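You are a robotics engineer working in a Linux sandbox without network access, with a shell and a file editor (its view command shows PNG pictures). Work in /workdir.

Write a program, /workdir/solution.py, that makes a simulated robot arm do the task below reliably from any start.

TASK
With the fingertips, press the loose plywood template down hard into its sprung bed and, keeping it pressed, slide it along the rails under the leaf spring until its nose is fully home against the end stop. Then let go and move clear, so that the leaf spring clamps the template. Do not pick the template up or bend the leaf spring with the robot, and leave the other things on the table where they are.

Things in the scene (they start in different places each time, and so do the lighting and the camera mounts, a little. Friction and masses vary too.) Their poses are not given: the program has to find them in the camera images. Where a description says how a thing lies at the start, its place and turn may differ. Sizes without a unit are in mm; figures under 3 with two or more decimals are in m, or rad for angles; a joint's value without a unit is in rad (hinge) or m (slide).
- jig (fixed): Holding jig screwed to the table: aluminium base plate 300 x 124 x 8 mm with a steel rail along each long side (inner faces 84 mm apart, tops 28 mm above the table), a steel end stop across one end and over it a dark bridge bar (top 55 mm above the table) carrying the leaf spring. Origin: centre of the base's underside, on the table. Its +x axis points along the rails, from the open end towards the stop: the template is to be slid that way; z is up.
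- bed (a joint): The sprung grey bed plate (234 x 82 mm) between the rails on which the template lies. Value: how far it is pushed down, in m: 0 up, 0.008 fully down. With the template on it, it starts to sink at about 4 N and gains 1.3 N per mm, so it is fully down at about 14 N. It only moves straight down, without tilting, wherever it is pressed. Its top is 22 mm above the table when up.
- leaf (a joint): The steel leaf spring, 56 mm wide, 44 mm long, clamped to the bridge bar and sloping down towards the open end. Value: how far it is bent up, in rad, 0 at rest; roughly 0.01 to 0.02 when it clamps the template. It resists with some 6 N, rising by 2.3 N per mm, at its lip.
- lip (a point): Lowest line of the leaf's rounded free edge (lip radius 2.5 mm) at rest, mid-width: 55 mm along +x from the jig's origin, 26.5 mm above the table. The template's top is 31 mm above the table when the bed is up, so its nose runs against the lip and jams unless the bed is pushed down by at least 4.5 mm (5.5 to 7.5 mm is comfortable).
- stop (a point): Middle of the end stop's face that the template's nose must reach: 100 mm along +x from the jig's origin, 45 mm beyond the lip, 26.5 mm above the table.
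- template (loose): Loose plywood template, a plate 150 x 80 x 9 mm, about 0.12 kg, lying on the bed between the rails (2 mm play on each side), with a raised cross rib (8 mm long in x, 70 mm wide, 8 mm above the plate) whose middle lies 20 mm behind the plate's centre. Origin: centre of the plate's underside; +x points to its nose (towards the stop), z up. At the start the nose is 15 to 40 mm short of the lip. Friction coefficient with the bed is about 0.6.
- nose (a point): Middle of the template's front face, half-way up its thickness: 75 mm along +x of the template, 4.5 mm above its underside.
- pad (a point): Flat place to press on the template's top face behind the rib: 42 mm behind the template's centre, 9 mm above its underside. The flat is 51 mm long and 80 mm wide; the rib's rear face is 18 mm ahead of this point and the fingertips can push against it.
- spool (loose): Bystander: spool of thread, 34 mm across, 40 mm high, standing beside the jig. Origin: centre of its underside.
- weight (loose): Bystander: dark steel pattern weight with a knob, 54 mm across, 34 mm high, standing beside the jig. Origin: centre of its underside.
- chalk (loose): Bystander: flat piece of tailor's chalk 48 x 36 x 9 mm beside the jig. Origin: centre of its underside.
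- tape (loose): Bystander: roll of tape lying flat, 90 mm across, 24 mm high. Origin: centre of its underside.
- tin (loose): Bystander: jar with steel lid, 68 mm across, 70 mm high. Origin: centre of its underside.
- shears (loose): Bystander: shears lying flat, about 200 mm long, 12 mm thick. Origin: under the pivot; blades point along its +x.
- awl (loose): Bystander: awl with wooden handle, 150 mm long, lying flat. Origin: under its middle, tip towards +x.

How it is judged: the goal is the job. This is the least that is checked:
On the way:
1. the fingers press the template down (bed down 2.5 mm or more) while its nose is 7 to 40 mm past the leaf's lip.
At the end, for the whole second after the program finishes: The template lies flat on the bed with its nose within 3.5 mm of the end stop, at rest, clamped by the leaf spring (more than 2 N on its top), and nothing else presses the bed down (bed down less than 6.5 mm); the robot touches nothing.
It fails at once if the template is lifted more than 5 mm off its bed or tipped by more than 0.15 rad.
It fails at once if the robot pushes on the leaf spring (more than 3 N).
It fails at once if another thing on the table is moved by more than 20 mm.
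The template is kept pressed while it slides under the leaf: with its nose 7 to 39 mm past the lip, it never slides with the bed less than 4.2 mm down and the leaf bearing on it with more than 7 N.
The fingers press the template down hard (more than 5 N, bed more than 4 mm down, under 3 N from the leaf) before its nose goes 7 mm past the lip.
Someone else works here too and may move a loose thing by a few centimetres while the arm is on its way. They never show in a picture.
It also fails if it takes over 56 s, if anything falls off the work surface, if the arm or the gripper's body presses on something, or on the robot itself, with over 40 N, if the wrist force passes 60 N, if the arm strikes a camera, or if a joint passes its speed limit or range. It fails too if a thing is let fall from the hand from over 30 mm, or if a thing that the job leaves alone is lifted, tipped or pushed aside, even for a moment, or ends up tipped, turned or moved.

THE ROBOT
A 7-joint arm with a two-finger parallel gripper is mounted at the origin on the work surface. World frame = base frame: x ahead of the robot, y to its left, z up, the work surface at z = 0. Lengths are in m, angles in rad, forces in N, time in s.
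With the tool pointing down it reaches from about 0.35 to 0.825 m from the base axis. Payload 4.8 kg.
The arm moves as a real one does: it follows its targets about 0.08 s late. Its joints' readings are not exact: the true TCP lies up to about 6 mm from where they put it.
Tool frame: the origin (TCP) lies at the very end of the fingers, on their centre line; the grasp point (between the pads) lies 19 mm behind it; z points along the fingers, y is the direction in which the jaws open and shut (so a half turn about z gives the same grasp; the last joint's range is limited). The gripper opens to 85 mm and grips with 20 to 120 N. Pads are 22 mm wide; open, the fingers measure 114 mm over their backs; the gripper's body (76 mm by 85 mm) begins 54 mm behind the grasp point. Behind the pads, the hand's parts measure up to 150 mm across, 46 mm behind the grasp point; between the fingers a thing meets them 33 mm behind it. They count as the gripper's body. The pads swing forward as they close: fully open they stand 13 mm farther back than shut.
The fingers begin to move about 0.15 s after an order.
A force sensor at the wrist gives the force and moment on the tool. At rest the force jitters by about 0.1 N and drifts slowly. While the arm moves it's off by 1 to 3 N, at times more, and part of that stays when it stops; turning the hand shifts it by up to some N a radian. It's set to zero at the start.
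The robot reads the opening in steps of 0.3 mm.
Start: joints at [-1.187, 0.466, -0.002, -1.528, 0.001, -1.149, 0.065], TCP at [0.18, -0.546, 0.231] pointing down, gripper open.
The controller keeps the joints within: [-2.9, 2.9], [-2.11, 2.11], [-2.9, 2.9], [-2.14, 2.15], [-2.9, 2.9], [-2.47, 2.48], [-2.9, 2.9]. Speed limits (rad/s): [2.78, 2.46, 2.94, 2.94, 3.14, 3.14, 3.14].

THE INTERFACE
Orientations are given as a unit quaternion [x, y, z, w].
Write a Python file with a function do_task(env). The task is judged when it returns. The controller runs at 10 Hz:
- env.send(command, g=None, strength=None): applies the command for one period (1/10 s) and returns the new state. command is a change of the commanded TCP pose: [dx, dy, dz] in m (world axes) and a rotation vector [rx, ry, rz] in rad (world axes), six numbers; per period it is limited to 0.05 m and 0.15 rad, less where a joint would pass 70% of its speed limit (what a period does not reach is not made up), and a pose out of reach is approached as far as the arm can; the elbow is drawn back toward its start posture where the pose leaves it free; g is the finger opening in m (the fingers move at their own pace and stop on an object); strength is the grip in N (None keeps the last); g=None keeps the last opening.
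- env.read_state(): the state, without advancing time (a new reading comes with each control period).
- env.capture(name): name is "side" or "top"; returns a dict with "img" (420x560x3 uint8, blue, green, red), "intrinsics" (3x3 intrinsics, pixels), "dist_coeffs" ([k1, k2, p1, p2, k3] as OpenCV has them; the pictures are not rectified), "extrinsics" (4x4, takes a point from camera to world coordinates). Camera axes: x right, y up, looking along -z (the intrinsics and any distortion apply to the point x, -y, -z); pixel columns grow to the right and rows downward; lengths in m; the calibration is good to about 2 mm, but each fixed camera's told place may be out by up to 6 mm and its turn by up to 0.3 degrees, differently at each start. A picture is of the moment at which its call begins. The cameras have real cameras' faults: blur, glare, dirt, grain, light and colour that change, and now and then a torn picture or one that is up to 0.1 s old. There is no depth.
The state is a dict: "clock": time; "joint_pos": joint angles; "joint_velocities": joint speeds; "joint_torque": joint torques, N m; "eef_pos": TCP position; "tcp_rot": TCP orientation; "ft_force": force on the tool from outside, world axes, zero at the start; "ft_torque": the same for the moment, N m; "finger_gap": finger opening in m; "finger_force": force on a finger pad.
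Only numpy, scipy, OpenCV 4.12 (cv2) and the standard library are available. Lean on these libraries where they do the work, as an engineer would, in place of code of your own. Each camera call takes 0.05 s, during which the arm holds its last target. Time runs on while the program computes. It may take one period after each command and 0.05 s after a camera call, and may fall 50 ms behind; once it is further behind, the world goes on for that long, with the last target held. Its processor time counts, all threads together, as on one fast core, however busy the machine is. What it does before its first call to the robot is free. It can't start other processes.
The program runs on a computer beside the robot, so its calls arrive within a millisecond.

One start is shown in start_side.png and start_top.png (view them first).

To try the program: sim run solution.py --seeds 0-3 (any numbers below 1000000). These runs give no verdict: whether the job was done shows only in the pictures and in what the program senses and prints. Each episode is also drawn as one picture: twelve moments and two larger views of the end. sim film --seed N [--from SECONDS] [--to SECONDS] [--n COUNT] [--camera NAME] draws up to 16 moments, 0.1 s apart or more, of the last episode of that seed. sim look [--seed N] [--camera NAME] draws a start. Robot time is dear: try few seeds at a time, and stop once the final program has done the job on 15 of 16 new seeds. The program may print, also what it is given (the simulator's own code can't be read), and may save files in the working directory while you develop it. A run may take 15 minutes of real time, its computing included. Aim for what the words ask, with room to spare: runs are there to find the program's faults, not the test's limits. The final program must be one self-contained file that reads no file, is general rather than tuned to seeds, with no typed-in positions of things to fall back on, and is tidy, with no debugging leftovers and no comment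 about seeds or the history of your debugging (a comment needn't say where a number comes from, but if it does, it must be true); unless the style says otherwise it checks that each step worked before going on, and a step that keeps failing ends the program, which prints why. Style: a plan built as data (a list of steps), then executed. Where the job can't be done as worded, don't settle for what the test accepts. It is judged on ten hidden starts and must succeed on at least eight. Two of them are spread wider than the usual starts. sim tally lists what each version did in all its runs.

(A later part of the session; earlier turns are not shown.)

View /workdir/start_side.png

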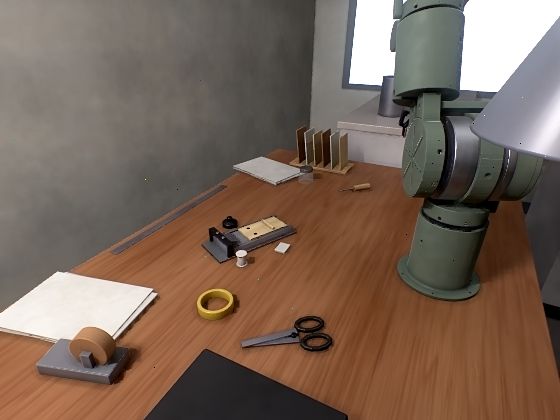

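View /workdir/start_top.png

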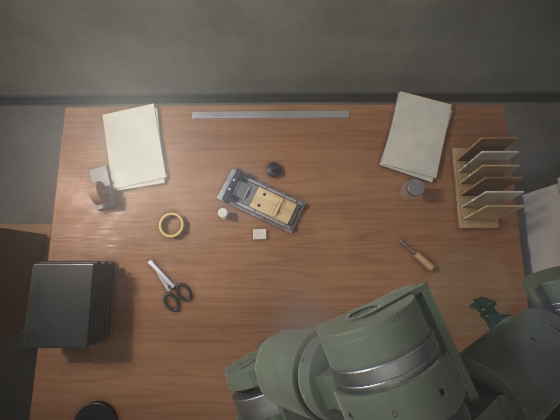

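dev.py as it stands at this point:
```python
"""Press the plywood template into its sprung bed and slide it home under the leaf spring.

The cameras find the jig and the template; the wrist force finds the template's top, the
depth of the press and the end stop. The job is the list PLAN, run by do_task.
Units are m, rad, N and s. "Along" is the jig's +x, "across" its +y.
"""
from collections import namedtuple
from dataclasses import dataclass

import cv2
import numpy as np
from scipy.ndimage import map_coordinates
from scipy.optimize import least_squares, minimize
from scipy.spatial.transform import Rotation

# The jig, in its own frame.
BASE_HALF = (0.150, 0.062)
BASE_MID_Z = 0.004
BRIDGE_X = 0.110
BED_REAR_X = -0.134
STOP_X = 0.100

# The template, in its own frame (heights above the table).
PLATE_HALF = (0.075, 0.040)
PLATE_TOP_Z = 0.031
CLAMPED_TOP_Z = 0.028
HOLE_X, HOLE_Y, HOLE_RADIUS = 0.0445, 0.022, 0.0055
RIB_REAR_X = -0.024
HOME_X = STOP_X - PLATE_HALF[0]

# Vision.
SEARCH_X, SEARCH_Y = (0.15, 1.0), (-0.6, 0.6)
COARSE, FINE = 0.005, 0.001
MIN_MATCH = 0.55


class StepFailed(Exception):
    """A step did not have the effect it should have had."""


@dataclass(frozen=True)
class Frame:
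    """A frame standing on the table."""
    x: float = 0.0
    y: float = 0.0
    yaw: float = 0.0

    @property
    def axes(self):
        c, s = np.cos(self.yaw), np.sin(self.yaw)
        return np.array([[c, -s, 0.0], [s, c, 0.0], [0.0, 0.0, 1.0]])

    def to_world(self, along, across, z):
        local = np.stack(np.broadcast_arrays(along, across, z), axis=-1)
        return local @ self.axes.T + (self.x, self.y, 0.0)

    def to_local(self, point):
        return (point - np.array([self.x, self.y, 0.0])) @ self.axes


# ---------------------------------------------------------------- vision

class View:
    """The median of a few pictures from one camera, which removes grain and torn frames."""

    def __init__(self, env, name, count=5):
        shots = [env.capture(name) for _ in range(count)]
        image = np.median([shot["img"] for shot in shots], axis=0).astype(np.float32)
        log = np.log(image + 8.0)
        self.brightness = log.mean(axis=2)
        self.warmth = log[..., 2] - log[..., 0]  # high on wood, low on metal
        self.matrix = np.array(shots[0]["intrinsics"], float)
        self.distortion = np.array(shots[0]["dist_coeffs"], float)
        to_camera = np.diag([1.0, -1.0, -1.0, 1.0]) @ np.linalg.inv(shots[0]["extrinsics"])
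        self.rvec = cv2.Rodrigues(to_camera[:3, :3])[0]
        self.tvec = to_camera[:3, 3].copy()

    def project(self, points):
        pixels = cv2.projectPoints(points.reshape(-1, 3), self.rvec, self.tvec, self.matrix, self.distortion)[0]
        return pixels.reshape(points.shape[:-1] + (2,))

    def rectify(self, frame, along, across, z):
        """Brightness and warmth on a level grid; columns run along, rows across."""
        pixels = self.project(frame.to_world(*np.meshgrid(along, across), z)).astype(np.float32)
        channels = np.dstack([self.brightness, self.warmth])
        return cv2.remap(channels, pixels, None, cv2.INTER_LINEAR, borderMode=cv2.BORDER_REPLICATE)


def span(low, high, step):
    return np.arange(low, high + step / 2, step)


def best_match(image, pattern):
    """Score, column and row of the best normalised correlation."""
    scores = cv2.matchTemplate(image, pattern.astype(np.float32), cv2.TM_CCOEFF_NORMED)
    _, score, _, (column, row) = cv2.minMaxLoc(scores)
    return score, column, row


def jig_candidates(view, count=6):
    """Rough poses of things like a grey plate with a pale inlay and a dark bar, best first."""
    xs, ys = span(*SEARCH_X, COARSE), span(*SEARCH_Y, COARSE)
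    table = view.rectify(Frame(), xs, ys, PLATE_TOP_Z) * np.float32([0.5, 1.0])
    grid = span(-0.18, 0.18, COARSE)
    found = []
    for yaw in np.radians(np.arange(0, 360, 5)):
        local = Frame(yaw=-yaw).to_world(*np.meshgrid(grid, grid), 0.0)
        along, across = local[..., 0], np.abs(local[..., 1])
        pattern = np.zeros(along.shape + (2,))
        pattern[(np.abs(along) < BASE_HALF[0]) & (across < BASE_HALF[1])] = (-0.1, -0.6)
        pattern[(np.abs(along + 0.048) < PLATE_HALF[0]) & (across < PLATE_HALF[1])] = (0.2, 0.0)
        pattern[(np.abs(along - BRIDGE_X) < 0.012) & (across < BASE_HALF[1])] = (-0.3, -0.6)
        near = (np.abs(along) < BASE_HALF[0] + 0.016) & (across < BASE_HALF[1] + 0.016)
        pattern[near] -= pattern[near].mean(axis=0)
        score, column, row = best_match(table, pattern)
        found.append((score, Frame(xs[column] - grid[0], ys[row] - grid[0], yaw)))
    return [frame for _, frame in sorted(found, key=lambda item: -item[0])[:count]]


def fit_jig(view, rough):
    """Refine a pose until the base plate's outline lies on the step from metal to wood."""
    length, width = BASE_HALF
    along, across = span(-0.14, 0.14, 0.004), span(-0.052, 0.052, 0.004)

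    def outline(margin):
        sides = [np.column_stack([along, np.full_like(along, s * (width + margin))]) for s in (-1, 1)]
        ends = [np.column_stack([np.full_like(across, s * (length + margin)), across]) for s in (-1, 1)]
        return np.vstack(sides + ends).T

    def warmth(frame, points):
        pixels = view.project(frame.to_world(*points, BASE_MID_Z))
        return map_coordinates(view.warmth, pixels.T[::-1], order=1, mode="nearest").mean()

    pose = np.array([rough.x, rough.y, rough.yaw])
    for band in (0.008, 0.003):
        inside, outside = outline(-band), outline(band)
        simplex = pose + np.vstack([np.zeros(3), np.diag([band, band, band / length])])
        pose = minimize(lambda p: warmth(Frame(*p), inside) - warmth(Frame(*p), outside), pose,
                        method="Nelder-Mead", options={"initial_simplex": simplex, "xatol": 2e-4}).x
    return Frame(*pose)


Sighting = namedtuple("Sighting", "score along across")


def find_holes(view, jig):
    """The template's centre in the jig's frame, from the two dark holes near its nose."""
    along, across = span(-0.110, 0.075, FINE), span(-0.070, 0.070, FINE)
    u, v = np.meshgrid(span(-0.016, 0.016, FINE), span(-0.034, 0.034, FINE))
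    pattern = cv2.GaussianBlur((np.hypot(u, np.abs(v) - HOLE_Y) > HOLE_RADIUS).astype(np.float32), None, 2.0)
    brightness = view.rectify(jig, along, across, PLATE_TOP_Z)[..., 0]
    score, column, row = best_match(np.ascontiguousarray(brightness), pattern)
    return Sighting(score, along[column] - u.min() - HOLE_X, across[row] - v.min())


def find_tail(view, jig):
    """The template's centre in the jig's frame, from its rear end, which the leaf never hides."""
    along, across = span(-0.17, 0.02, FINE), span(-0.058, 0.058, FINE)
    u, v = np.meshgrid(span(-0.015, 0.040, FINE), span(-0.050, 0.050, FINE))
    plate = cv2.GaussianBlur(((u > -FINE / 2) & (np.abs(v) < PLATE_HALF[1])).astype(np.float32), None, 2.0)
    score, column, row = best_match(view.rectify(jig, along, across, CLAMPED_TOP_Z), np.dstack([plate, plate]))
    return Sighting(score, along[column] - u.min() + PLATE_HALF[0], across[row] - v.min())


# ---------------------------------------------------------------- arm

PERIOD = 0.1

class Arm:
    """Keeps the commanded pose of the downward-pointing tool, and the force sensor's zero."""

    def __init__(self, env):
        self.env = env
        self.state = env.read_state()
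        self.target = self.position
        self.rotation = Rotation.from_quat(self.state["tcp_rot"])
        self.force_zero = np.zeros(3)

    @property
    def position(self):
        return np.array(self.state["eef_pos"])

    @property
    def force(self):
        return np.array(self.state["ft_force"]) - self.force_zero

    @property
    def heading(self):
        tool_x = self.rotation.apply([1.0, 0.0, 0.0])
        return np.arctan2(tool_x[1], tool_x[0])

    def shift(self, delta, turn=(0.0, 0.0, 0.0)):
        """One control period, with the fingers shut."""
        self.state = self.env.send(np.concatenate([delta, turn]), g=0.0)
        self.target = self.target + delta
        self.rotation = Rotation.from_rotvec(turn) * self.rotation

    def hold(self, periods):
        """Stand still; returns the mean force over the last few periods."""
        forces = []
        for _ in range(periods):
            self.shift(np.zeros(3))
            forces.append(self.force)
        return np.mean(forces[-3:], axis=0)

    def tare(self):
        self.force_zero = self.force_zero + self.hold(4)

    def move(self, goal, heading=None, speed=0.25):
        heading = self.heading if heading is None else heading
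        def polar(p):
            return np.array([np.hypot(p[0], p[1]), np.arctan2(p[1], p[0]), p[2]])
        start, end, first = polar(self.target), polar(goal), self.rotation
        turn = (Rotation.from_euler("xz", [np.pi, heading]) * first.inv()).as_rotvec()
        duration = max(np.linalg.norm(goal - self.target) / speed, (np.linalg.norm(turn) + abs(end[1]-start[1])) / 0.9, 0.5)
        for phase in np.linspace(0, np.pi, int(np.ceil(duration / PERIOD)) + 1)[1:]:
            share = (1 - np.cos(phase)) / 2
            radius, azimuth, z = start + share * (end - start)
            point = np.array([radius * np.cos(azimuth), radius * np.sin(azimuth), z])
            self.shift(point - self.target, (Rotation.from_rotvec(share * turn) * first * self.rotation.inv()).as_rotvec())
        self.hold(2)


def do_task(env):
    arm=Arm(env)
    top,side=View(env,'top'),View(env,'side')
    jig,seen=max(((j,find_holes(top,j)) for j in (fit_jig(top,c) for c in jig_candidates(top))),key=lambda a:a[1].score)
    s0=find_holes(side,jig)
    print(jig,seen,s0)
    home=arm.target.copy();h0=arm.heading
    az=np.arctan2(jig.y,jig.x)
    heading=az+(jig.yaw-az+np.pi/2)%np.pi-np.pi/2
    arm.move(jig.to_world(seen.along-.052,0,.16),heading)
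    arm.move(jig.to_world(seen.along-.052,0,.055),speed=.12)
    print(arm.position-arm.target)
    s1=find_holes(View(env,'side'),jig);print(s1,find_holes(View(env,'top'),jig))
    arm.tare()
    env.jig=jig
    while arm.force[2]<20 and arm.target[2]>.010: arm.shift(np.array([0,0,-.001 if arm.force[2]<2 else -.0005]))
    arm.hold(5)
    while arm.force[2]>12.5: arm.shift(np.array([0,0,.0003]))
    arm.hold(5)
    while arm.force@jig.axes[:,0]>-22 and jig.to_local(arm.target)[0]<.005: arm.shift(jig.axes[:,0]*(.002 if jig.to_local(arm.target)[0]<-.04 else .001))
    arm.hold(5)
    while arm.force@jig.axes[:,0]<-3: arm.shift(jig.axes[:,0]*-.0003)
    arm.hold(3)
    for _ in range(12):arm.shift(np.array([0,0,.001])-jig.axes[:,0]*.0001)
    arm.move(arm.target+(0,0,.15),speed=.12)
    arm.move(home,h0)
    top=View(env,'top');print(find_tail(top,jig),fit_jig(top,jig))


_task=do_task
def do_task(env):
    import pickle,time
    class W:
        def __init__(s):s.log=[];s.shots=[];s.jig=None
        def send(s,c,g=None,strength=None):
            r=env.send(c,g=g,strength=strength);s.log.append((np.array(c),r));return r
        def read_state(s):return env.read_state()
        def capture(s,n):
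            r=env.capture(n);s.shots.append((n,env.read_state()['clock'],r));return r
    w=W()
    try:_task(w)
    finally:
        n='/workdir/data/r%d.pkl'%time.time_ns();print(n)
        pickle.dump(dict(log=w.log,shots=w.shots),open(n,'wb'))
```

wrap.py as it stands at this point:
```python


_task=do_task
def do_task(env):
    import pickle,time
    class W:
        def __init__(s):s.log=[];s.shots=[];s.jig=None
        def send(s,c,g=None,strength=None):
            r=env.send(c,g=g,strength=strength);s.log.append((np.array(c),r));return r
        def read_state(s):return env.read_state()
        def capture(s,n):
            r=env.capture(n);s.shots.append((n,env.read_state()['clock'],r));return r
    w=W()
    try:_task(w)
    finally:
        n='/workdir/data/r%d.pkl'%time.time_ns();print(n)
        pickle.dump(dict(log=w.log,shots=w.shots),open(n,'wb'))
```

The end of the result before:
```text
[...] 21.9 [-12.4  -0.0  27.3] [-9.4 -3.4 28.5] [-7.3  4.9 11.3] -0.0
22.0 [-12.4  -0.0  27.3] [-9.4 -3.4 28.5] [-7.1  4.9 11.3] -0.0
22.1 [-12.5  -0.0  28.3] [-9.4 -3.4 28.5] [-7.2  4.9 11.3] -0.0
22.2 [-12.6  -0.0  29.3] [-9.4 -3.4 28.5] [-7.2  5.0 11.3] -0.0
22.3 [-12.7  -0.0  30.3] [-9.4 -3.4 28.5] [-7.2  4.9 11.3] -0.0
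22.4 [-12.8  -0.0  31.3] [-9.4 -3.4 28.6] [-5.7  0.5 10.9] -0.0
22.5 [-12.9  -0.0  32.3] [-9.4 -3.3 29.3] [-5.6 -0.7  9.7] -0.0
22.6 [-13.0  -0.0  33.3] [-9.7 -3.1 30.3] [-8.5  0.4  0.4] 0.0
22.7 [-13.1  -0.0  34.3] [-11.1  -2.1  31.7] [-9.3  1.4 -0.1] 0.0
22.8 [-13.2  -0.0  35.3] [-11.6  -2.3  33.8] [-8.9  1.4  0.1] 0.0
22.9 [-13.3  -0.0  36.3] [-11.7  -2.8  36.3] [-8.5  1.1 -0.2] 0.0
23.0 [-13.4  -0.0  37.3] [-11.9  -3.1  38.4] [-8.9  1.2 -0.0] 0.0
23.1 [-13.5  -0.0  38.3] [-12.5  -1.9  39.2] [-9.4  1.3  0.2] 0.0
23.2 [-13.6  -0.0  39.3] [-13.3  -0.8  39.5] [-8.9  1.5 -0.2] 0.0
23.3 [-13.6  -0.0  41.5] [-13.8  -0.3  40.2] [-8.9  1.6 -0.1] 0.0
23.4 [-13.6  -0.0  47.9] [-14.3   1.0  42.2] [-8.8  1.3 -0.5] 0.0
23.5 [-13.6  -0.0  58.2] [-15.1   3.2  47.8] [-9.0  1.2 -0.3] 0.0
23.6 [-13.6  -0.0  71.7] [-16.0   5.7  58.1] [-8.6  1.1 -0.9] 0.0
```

```bash
cd /workdir; cat > solution.py <<'E'
"""Press the plywood template into its sprung bed and slide it home under the leaf spring.

The cameras find the jig and the template; the wrist force finds the template's top and the
end stop. The job is the list PLAN, which do_task executes.
Units are m, rad, N and s. "Along" is the jig's +x, "across" its +y.
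"""
from collections import Counter, namedtuple
from dataclasses import dataclass

import cv2
import numpy as np
from scipy.ndimage import map_coordinates
from scipy.optimize import least_squares, minimize
from scipy.spatial.transform import Rotation

# The jig, in its own frame.
BASE_HALF = (0.150, 0.062)
BASE_MID_Z = 0.004
BRIDGE_X = 0.110
STOP_X = 0.100
BED_REAR_X = -0.134
BED_PRELOAD, BED_RATE = 4.0, 1300.0

# The template, from its centre; heights are above the table.
PLATE_HALF = (0.075, 0.040)
PLATE_TOP_Z = 0.031
CLAMPED_TOP_Z = 0.028
HOLE_X, HOLE_Y, HOLE_RADIUS = 0.0445, 0.022, 0.0055
PAD_X = -0.042
PRESS_X = -0.052  # behind the pad point, so that an aiming error cannot put a finger on the rib
HOME_X = STOP_X - PLATE_HALF[0]  # the template's centre along the jig when it is home

# Vision.
SEARCH_X, SEARCH_Y = (0.15, 1.0), (-0.6, 0.6)
COARSE, FINE = 0.005, 0.001
MIN_HOLE_MATCH, MIN_TAIL_MATCH = 0.7, 0.5
HOME_TOLERANCE = 0.0025

# Motion; speeds are in m/s.
PERIOD = 0.1
UP = np.array([0.0, 0.0, 1.0])
TRAVEL_Z, HOVER_Z = 0.16, 0.055
TRAVEL_SPEED, TURN_SPEED, NEAR_SPEED = 0.28, 0.85, 0.10
TOUCH_SPEED, SLIDE_SPEED, SEAT_SPEED = 0.010, 0.020, 0.008
HEIGHT_TOLERANCE = 0.010
PRESS_DEPTH = 0.0065
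SEAT_ZONE = 0.008  # the stop is awaited from this far before its expected place
OVERTRAVEL = 0.040  # the fingertips may slip as far as the rib before they push the template

# Forces.
TOUCH_FORCE = 2.5
PRESS_FORCE_RANGE = (8.0, 25.0)
STOP_RISE = 3.0
MAX_PUSH = 17.0
RELEASE_PUSH = 9.0

MAX_FAILURES = 3
LAST_RETRY_TIME = 35.0


class StepFailed(Exception):
    """A step did not have the effect it should have had."""


def require(condition, complaint):
    if not condition:
        raise StepFailed(complaint)


@dataclass(frozen=True)
class Frame:
    """A frame standing on the table."""
    x: float = 0.0
    y: float = 0.0
    yaw: float = 0.0

    @property
    def axes(self):
        c, s = np.cos(self.yaw), np.sin(self.yaw)
        return np.array([[c, -s, 0.0], [s, c, 0.0], [0.0, 0.0, 1.0]])

    def to_world(self, along, across, z):
        local = np.stack(np.broadcast_arrays(along, across, z), axis=-1)
        return local @ self.axes.T + (self.x, self.y, 0.0)

    def to_local(self, point):
        return (point - (self.x, self.y, 0.0)) @ self.axes


# ---------------------------------------------------------------- vision

Sighting = namedtuple("Sighting", "score along across")


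class View:
    """The median of a few pictures from one camera, which removes grain and torn frames."""

    def __init__(self, env, name, count=5):
        shots = [env.capture(name) for _ in range(count)]
        image = np.median([shot["img"] for shot in shots], axis=0).astype(np.float32)
        log = np.log(image + 8.0)
        self.brightness = log.mean(axis=2)
        self.warmth = log[..., 2] - log[..., 0]  # high on wood, low on metal
        self.matrix = np.array(shots[0]["intrinsics"], float)
        self.distortion = np.array(shots[0]["dist_coeffs"], float)
        to_camera = np.diag([1.0, -1.0, -1.0, 1.0]) @ np.linalg.inv(shots[0]["extrinsics"])
        self.rvec = cv2.Rodrigues(to_camera[:3, :3])[0]
        self.tvec = to_camera[:3, 3].copy()

    def project(self, points):
        pixels, _ = cv2.projectPoints(points.reshape(-1, 3), self.rvec, self.tvec, self.matrix, self.distortion)
        return pixels.reshape(points.shape[:-1] + (2,))

    def rectify(self, frame, along, across, z):
        """Brightness and warmth on a level grid; columns run along, rows across."""
        pixels = self.project(frame.to_world(*np.meshgrid(along, across), z)).astype(np.float32)
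        channels = np.dstack([self.brightness, self.warmth])
        return cv2.remap(channels, pixels, None, cv2.INTER_LINEAR, borderMode=cv2.BORDER_REPLICATE)


def span(low, high, step):
    return np.arange(low, high + step / 2, step)


def soften(mask):
    return cv2.GaussianBlur(mask.astype(np.float32), None, 2.0)


def best_match(image, pattern):
    """Score, column and row of the best normalised correlation."""
    scores = cv2.matchTemplate(np.ascontiguousarray(image), pattern.astype(np.float32), cv2.TM_CCOEFF_NORMED)
    _, score, _, (column, row) = cv2.minMaxLoc(scores)
    return score, column, row


def jig_candidates(view, count=10):
    """Rough poses of whatever looks most like a grey plate with a pale inlay and a dark bar."""
    xs, ys = span(*SEARCH_X, COARSE), span(*SEARCH_Y, COARSE)
    table = view.rectify(Frame(), xs, ys, PLATE_TOP_Z) * np.float32([0.5, 1.0])
    grid = span(-0.18, 0.18, COARSE)
    found = []
    for yaw in np.radians(np.arange(0, 360, 5)):
        local = Frame(yaw=-yaw).to_world(*np.meshgrid(grid, grid), 0.0)
        along, across = local[..., 0], np.abs(local[..., 1])
        pattern = np.zeros(along.shape + (2,))
        pattern[(np.abs(along) < BASE_HALF[0]) & (across < BASE_HALF[1])] = (-0.1, -0.6)
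        pattern[(np.abs(along + 0.048) < PLATE_HALF[0]) & (across < PLATE_HALF[1])] = (0.2, 0.0)
        pattern[(np.abs(along - BRIDGE_X) < 0.012) & (across < BASE_HALF[1])] = (-0.3, -0.6)
        near = (np.abs(along) < BASE_HALF[0] + 0.016) & (across < BASE_HALF[1] + 0.016)
        pattern[near] -= pattern[near].mean(axis=0)
        score, column, row = best_match(table, pattern)
        found.append((score, Frame(xs[column] - grid[0], ys[row] - grid[0], yaw)))
    return [frame for _, frame in sorted(found, key=lambda item: -item[0])[:count]]


def fit_jig(view, rough):
    """Refine a pose until the base plate's outline lies on the step from metal to wood."""
    length, width = BASE_HALF
    along, across = span(-0.14, 0.14, 0.004), span(-0.052, 0.052, 0.004)

    def outline(margin):
        sides = [np.column_stack([along, np.full_like(along, s * (width + margin))]) for s in (-1, 1)]
        ends = [np.column_stack([np.full_like(across, s * (length + margin)), across]) for s in (-1, 1)]
        return np.vstack(sides + ends).T

    def warmth(pose, points):
        pixels = view.project(Frame(*pose).to_world(*points, BASE_MID_Z))
        return map_coordinates(view.warmth, pixels.T[::-1], order=1, mode="nearest").mean()

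    pose = np.array([rough.x, rough.y, rough.yaw])
    for band in (0.008, 0.003):
        inside, outside = outline(-band), outline(band)
        simplex = pose + np.vstack([np.zeros(3), np.diag([band, band, band / length])])
        pose = minimize(lambda p: warmth(p, inside) - warmth(p, outside), pose,
                        method="Nelder-Mead", options={"initial_simplex": simplex, "xatol": 2e-4}).x
    return Frame(*pose)


def find_holes(view, jig, z=PLATE_TOP_Z):
    """The template's centre in the jig's frame, from the two dark holes near its nose."""
    along, across = span(-0.110, 0.075, FINE), span(-0.070, 0.070, FINE)
    u, v = np.meshgrid(span(-0.016, 0.016, FINE), span(-0.034, 0.034, FINE))
    pattern = soften(np.hypot(u, np.abs(v) - HOLE_Y) > HOLE_RADIUS)
    score, column, row = best_match(view.rectify(jig, along, across, z)[..., 0], pattern)
    return Sighting(score, along[column] - u.min() - HOLE_X, across[row] - v.min())


def find_tail(view, jig, z=PLATE_TOP_Z):
    """The template's centre in the jig's frame, from its rear end, which the leaf never hides."""
    along, across = span(-0.17, 0.02, FINE), span(-0.058, 0.058, FINE)
    u, v = np.meshgrid(span(-0.015, 0.040, FINE), span(-0.050, 0.050, FINE))
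    plate = soften((u > -FINE / 2) & (np.abs(v) < PLATE_HALF[1]))
    score, column, row = best_match(view.rectify(jig, along, across, z), np.dstack([plate, plate]))
    return Sighting(score, along[column] - u.min() + PLATE_HALF[0], across[row] - v.min())


def reconcile(jig, views, sightings):
    """Shift the jig, as the first view has it, to where all views best agree on the template."""
    points = [jig.to_world(seen.along + HOLE_X, seen.across, PLATE_TOP_Z) for seen in sightings]

    def pixel_errors(shift):
        guess = points[0] + (*shift, 0.0)
        return np.concatenate([view.project(guess) - view.project(point) for view, point in zip(views, points)])

    dx, dy = least_squares(pixel_errors, np.zeros(2)).x
    return Frame(jig.x + dx, jig.y + dy, jig.yaw)


# ---------------------------------------------------------------- arm

def polar(point):
    return np.array([np.hypot(point[0], point[1]), np.arctan2(point[1], point[0]), point[2]])


class Arm:
    """Keeps the commanded pose of the downward-pointing tool, and the force sensor's zero."""

    def __init__(self, env):
        self.env = env
        self.state = env.read_state()
        self.target = self.position
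        self.rotation = Rotation.from_quat(self.state["tcp_rot"])
        self.force_zero = np.zeros(3)

    @property
    def position(self):
        return np.array(self.state["eef_pos"])

    @property
    def force(self):
        return np.array(self.state["ft_force"]) - self.force_zero

    def shift(self, delta, turn=(0.0, 0.0, 0.0)):
        """One control period, with the fingers shut."""
        self.state = self.env.send(np.concatenate([delta, turn]), g=0.0)
        self.target = self.target + delta
        self.rotation = Rotation.from_rotvec(turn) * self.rotation

    def hold(self, periods):
        """Stand still; returns the mean force."""
        forces = []
        for _ in range(periods):
            self.shift(np.zeros(3))
            forces.append(self.force)
        return np.mean(forces, axis=0)

    def tare(self):
        self.force_zero = self.force_zero + self.hold(3)

    def correction(self, error):
        """One period's change of target against a measured error; the joints stick by some mm."""
        return np.clip(0.25 * error, -0.0007, 0.0007)

    def move(self, goal, speed, rotation=None):
        """Swing smoothly about the base to a pose, and check that the tool got there."""
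        start, end, first = polar(self.target), polar(goal), self.rotation
        turn = np.zeros(3) if rotation is None else (rotation * first.inv()).as_rotvec()
        duration = max(np.linalg.norm(goal - self.target) / speed, np.linalg.norm(turn) / TURN_SPEED, 0.3)
        for phase in np.linspace(0, np.pi, int(np.ceil(duration / PERIOD)) + 1)[1:]:
            share = (1 - np.cos(phase)) / 2
            radius, azimuth, z = start + share * (end - start)
            point = np.array([radius * np.cos(azimuth), radius * np.sin(azimuth), z])
            attitude = Rotation.from_rotvec(share * turn) * first
            self.shift(point - self.target, (attitude * self.rotation.inv()).as_rotvec())
        self.hold(2)
        miss = np.linalg.norm(self.position - goal)
        require(miss < 0.015, f"the tool ended {miss * 1000:.0f} mm from its goal")

    def rise_to(self, z):
        if self.target[2] < z - 0.005:
            self.move(np.array([*self.target[:2], z]), TRAVEL_SPEED / 2)


# ---------------------------------------------------------------- steps

class Job:
    """What the steps know about the scene, and the steps themselves."""

    def __init__(self, env):
        self.env = env
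        self.arm = Arm(env)
        self.lookout = (self.arm.target, self.arm.rotation)  # here the arm hides nothing
        self.seen_jig = None  # the jig as the top camera has it
        self.jig = None  # the best estimate from both cameras
        self.template = None  # the template's centre along the jig
        self.side_bias = None  # how much further along the side camera has it; None if it cannot see it
        self.top_z = None  # the tool's height with the fingertips on the template and the bed up
        self.pressing = False

    def tool(self):
        return self.jig.to_local(self.arm.position)

    def push(self):
        """Force with which the fingers push towards the stop."""
        return -self.arm.force @ self.jig.axes[:, 0]

    def above_pad(self, z):
        """The place to press, kept over the bed so that the template cannot tip."""
        along = min(max(self.template + PRESS_X, BED_REAR_X + 0.010), self.template + PAD_X)
        return self.jig.to_world(along, 0.0, z)

    def follow_template(self, z=PLATE_TOP_Z):
        """Look past the hand with the side camera; returns how far the template has been moved."""
        if self.side_bias is None:
            return 0.0
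        seen = find_holes(View(self.env, "side"), self.seen_jig, z)
        require(seen.score > MIN_HOLE_MATCH, "the side camera has lost the template")
        before, self.template = self.template, seen.along - self.side_bias
        return abs(self.template - before)

    def survey(self):
        top, side = View(self.env, "top"), View(self.env, "side")
        fits = [fit_jig(top, rough) for rough in jig_candidates(top)]
        jig, holes, tail = max(((fit, find_holes(top, fit), find_tail(top, fit)) for fit in fits),
                               key=lambda found: found[1].score + found[2].score)
        from_top = holes if holes.score > MIN_HOLE_MATCH else tail
        from_side = find_holes(side, jig)
        side_sees = from_side.score > MIN_HOLE_MATCH
        require(from_top is holes or (side_sees and tail.score > MIN_TAIL_MATCH),
                "no jig with a template in it is to be seen")
        self.seen_jig, self.template = jig, from_top.along
        self.jig = reconcile(jig, (top, side), (from_top, from_side)) if side_sees else jig
        self.side_bias = from_side.along - from_top.along if side_sees else None

    def approach(self):
        """Bring the shut fingers over the pad, their flat side towards the rib."""
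        azimuth = np.arctan2(self.jig.y, self.jig.x)
        heading = azimuth + (self.jig.yaw - azimuth + np.pi / 2) % np.pi - np.pi / 2  # least wrist turn
        self.arm.move(self.above_pad(TRAVEL_Z), TRAVEL_SPEED, Rotation.from_euler("xz", [np.pi, heading]))
        self.arm.move(self.above_pad(HOVER_Z), NEAR_SPEED)
        require(self.arm.state["finger_gap"] < 0.003, "the fingers did not shut")

    def aim(self):
        """Someone may have moved the template since the last look."""
        self.follow_template()
        if np.linalg.norm(self.above_pad(HOVER_Z) - self.arm.target) > 0.003:
            self.arm.move(self.above_pad(HOVER_Z), NEAR_SPEED / 2)

    def touch(self):
        """Lower the fingertips until they feel the template, and note the height of its top."""
        arm = self.arm
        arm.tare()
        self.pressing = True
        while arm.force[2] < TOUCH_FORCE:
            require(arm.position[2] > CLAMPED_TOP_Z - HEIGHT_TOLERANCE, "the fingers found nothing to press")
            require(arm.target[2] > 0.0, "the arm does not go down")
            arm.force_zero = arm.force_zero + 0.2 * arm.force
            arm.shift(-UP * TOUCH_SPEED * PERIOD)
        sunk = max(arm.force[2] - BED_PRELOAD, 0.0) / BED_RATE
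        self.top_z = arm.position[2] + sunk
        require(abs(self.top_z - PLATE_TOP_Z) < HEIGHT_TOLERANCE,
                f"the fingers met something {self.top_z * 1000:.0f} mm above the table")
        moved = self.follow_template(PLATE_TOP_Z - sunk - TOUCH_SPEED * PERIOD)
        require(moved < 0.008, f"the template was moved by {moved * 1000:.0f} mm as the fingers came down")

    def depth(self):
        return self.top_z - self.arm.position[2]

    def press(self):
        arm = self.arm
        for _ in range(30):
            if abs(self.depth() - PRESS_DEPTH) < 0.0004 or arm.force[2] > PRESS_FORCE_RANGE[1]:
                break
            arm.shift(UP * arm.correction(self.depth() - PRESS_DEPTH))
        force = arm.hold(2)[2]
        require(abs(self.depth() - PRESS_DEPTH) < 0.001 and PRESS_FORCE_RANGE[0] < force < PRESS_FORCE_RANGE[1],
                f"the bed is {self.depth() * 1000:.1f} mm down under {force:.1f} N")

    def slide(self):
        """Slide at constant depth until the end stop makes the fingers slip, or stalls them at the rib."""
        arm = self.arm
        start, line, _ = self.tool()
        distance = HOME_X - self.template
        drag, resisted = [], 0
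        while resisted < 4 and self.push() < MAX_PUSH:
            along, across, _ = self.tool()
            require(self.jig.to_local(arm.target)[0] - start < distance + OVERTRAVEL, "no end stop was felt")
            require(self.depth() > 0.005, "the bed came up during the slide")
            require(arm.force[2] < 40.0, "the fingers press too hard")
            seating = along - start > distance - SEAT_ZONE
            if not seating and along - start > 0.005:
                drag.append(self.push())
            elif drag:
                resisted = resisted + 1 if self.push() > np.median(drag[-8:]) + STOP_RISE else 0
            step = [(SEAT_SPEED if seating else SLIDE_SPEED) * PERIOD,
                    arm.correction(line - across), arm.correction(self.depth() - PRESS_DEPTH)]
            arm.shift(self.jig.axes @ step)
        short = distance - (self.tool()[0] - start)
        require(short < 0.004, f"the template jammed {short * 1000:.0f} mm short of the stop")

    def let_go(self):
        """Ease off the push first, so that the fingers cannot lift the template by its rib."""
        arm, forward = self.arm, self.jig.axes[:, 0]
        arm.shift(forward * ((arm.position - arm.target) @ forward))
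        for _ in range(20):
            if self.push() < RELEASE_PUSH:
                break
            arm.shift(-forward * 0.0003)
        for _ in range(10):
            arm.shift(UP * 0.0012)
        self.pressing = False
        arm.rise_to(HOVER_Z)
        require(np.linalg.norm(arm.force) < 6.0, "the fingers still touch something")

    def move_clear(self):
        self.arm.rise_to(TRAVEL_Z)
        self.arm.move(self.lookout[0], TRAVEL_SPEED, self.lookout[1])

    def inspect(self):
        """Check from above that the template is home; if not, note where it is."""
        seen = find_tail(View(self.env, "top"), self.seen_jig, CLAMPED_TOP_Z)
        require(seen.score > MIN_TAIL_MATCH, "the template is not to be seen")
        self.template = seen.along
        gap = HOME_X - seen.along
        if gap > HOME_TOLERANCE:
            holes = find_holes(View(self.env, "side"), self.seen_jig)
            self.side_bias = holes.along - seen.along if holes.score > MIN_HOLE_MATCH else None
            raise StepFailed(f"the nose is {gap * 1000:.0f} mm short of the stop")


# ---------------------------------------------------------------- plan

Step = namedtuple("Step", "name action resume_at")  # resume_at: where to go on after a failure

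PLAN = [
    Step("survey", Job.survey, "survey"),
    Step("approach", Job.approach, "approach"),
    Step("aim", Job.aim, "move clear"),
    Step("touch", Job.touch, "aim"),
    Step("press", Job.press, "aim"),
    Step("slide", Job.slide, "move clear"),
    Step("let go", Job.let_go, "move clear"),
    Step("move clear", Job.move_clear, "move clear"),
    Step("inspect", Job.inspect, "approach"),
]


def attempt(job, step):
    """Run one step; returns whether it worked, and prints why if not."""
    try:
        step.action(job)
    except StepFailed as reason:
        print(f"Step '{step.name}' failed: {reason}.")
        return False
    return True


def do_task(env):
    job = Job(env)
    index_of = {step.name: index for index, step in enumerate(PLAN)}
    failures = Counter()
    index = 0
    while index < len(PLAN):
        step = PLAN[index]
        if attempt(job, step):
            index += 1
            continue
        if job.pressing:
            attempt(job, PLAN[index_of["let go"]])
        failures[step.name] += 1
        if failures[step.name] >= MAX_FAILURES:
            print(f"Giving up: step '{step.name}' keeps failing.")
            return
        if env.read_state()["clock"] > LAST_RETRY_TIME:
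            print("Giving up: there is no time for another try.")
            return
        index = index_of[step.resume_at]
    print("Done: the template is home and the hand is clear.")
E
cat > wrap.py <<'E'


_task=do_task
_att=attempt
def attempt(job,step):
    t0=job.template
    r=_att(job,step);a=job.arm
    if job.jig is not None:
        job.env.marks.append((step.name,len(job.env.log)));job.env.info=dict(jig=(job.jig.x,job.jig.y,job.jig.yaw),top=job.top_z)
        if step.name=='survey':print('jig',np.round(job.env.info['jig'],3),'corr',np.round(job.seen_jig.to_local(job.jig.to_world(0,0,0.))*1e3,1),'bias',job.side_bias)
        if step.name in('survey','aim','touch','inspect'):print('%.1f %s template %.1f'%(a.state['clock'],step.name,job.template*1e3),job.top_z if step.name=='touch' else '')
        if step.name=='slide':
            L=job.env.log[job.env.marks[-2][1]:];P=np.array([job.jig.to_local(s['eef_pos']) for c,s in L])*1e3;F=np.array([(s['ft_force']-a.force_zero)@job.jig.axes for c,s in L])
            d=job.top_z*1e3-P[:,2]
            print('slide: depth %.1f..%.1f Fz %.1f..%.1f (med %.1f) drag %.1f end %.1f |Fy| %.1f over %.1f'%(d.min(),d.max(),F[:,2].min(),F[:,2].max(),np.median(F[:,2]),-np.median(F[:,0]),-F[-1,0],abs(F[:,1]).max(),P[-1,0]-P[0,0]-(HOME_X-t0)*1e3))
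    return r
def do_task(env):
    import pickle,time
    class W:
        def __init__(s):s.log=[];s.shots=[];s.marks=[];s.info=None
        def send(s,c,g=None,strength=None):
            r=env.send(c,g=g,strength=strength);s.log.append((np.array(c),r));return r
        def read_state(s):return env.read_state()
        def capture(s,n):
            r=env.capture(n);s.shots.append((n,env.read_state()['clock'],r));return r
    w=W()
    try:_task(w)
    finally:
        n='/workdir/data/r%d.pkl'%time.time_ns();print(n)
        pickle.dump(dict(log=w.log,shots=w.shots,marks=w.marks,info=w.info),open(n,'wb'))
E
cat > l.py <<'E'
import pickle,sys
from solution import *
np.set_printoptions(precision=1,suppress=True,linewidth=200,floatmode='fixed')
d=pickle.load(open(sys.argv[1],'rb'));jig=Frame(*d['info']['jig']);M={i:n for n,i in d['marks']}
t=d['log'][0][1]['eef_pos'].copy();f0=None
for i,(c,s) in enumerate(d['log']):
    t=t+c[:3]
    if i in M:print('--',M[i])
    if s['eef_pos'][2]<float(sys.argv[2]):
        if f0 is None:f0=s['ft_force']
        print('%.1f'%s['clock'],jig.to_local(t)*1e3,jig.to_local(s['eef_pos'])*1e3,(s['ft_force']-f0)@jig.axes)
E
cat solution.py wrap.py > dev.py; sim run dev.py --seeds 1-3
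```

```text
seed 1: ran (21.73 s, 0.58 s of it while the program computed)
  peaks (forces smoothed over 0.04 s; joint_speed as a share of its limit): {'wrist_N': 26.54, 'joint_speed': 0.25}
  printed:
    jig [0.636 0.093 1.974] corr [-1.3  1.4  0. ] bias -0.0050000000000000044
    0.0 survey template -51.5 
    5.3 aim template -51.5 
    8.1 touch template -53.5 0.03486960228400825
    slide: depth 6.1..8.3 Fz 10.4..19.6 (med 11.9) drag 3.6 end 11.3 |Fy| 7.7 over 1.5
    20.2 inspect template 26.0 
    Done: the template is home and the hand is clear.
    /workdir/data/r1799220365389011059.pkl
seed 2: ran (21.84 s, 0.59 s of it while the program computed)
  peaks (forces smoothed over 0.04 s; joint_speed as a share of its limit): {'wrist_N': 19.59, 'joint_speed': 0.21}
  printed:
    jig [0.569 0.054 1.196] corr [1.9 0.4 0. ] bias 0.006000000000000005
    0.0 survey template -44.5 
    5.5 aim template -44.5 
    8.3 touch template -45.5 0.03366894428054358
    slide: depth 6.1..6.6 Fz 11.7..14.1 (med 12.4) drag 3.9 end 12.4 |Fy| 1.8 over 1.1
    20.3 inspect template 25.0 
    Done: the template is home and the hand is clear.
    /workdir/data/r1799220365553340920.pkl
seed 3: ran (21.67 s, 0.62 s of it while the program computed)
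  peaks (forces smoothed over 0.04 s; joint_speed as a share of its limit): {'wrist_N': 23.3, 'joint_speed': 0.3}
  printed:
    jig [0.558 0.004 1.644] corr [-0.2 -0.7  0. ] bias -0.0020000000000000018
    0.0 survey template -57.5 
    4.8 aim template -57.5 
    7.6 touch template -58.5 0.0340177293136904
    slide: depth 6.0..8.2 Fz 10.9..25.0 (med 12.2) drag 4.0 end 11.5 |Fy| 8.7 over 2.2
    20.1 inspect template 25.0 
    Done: the template is home and the hand is clear.
    /workdir/data/r1799220364737007018.pkl
seed 1 drawn, picture: /workdir/pics/film_16_1.png
seed 2 drawn, picture: /workdir/pics/film_16_2.png
seed 3 drawn, picture: /workdir/pics/film_16_3.png
3 run
```

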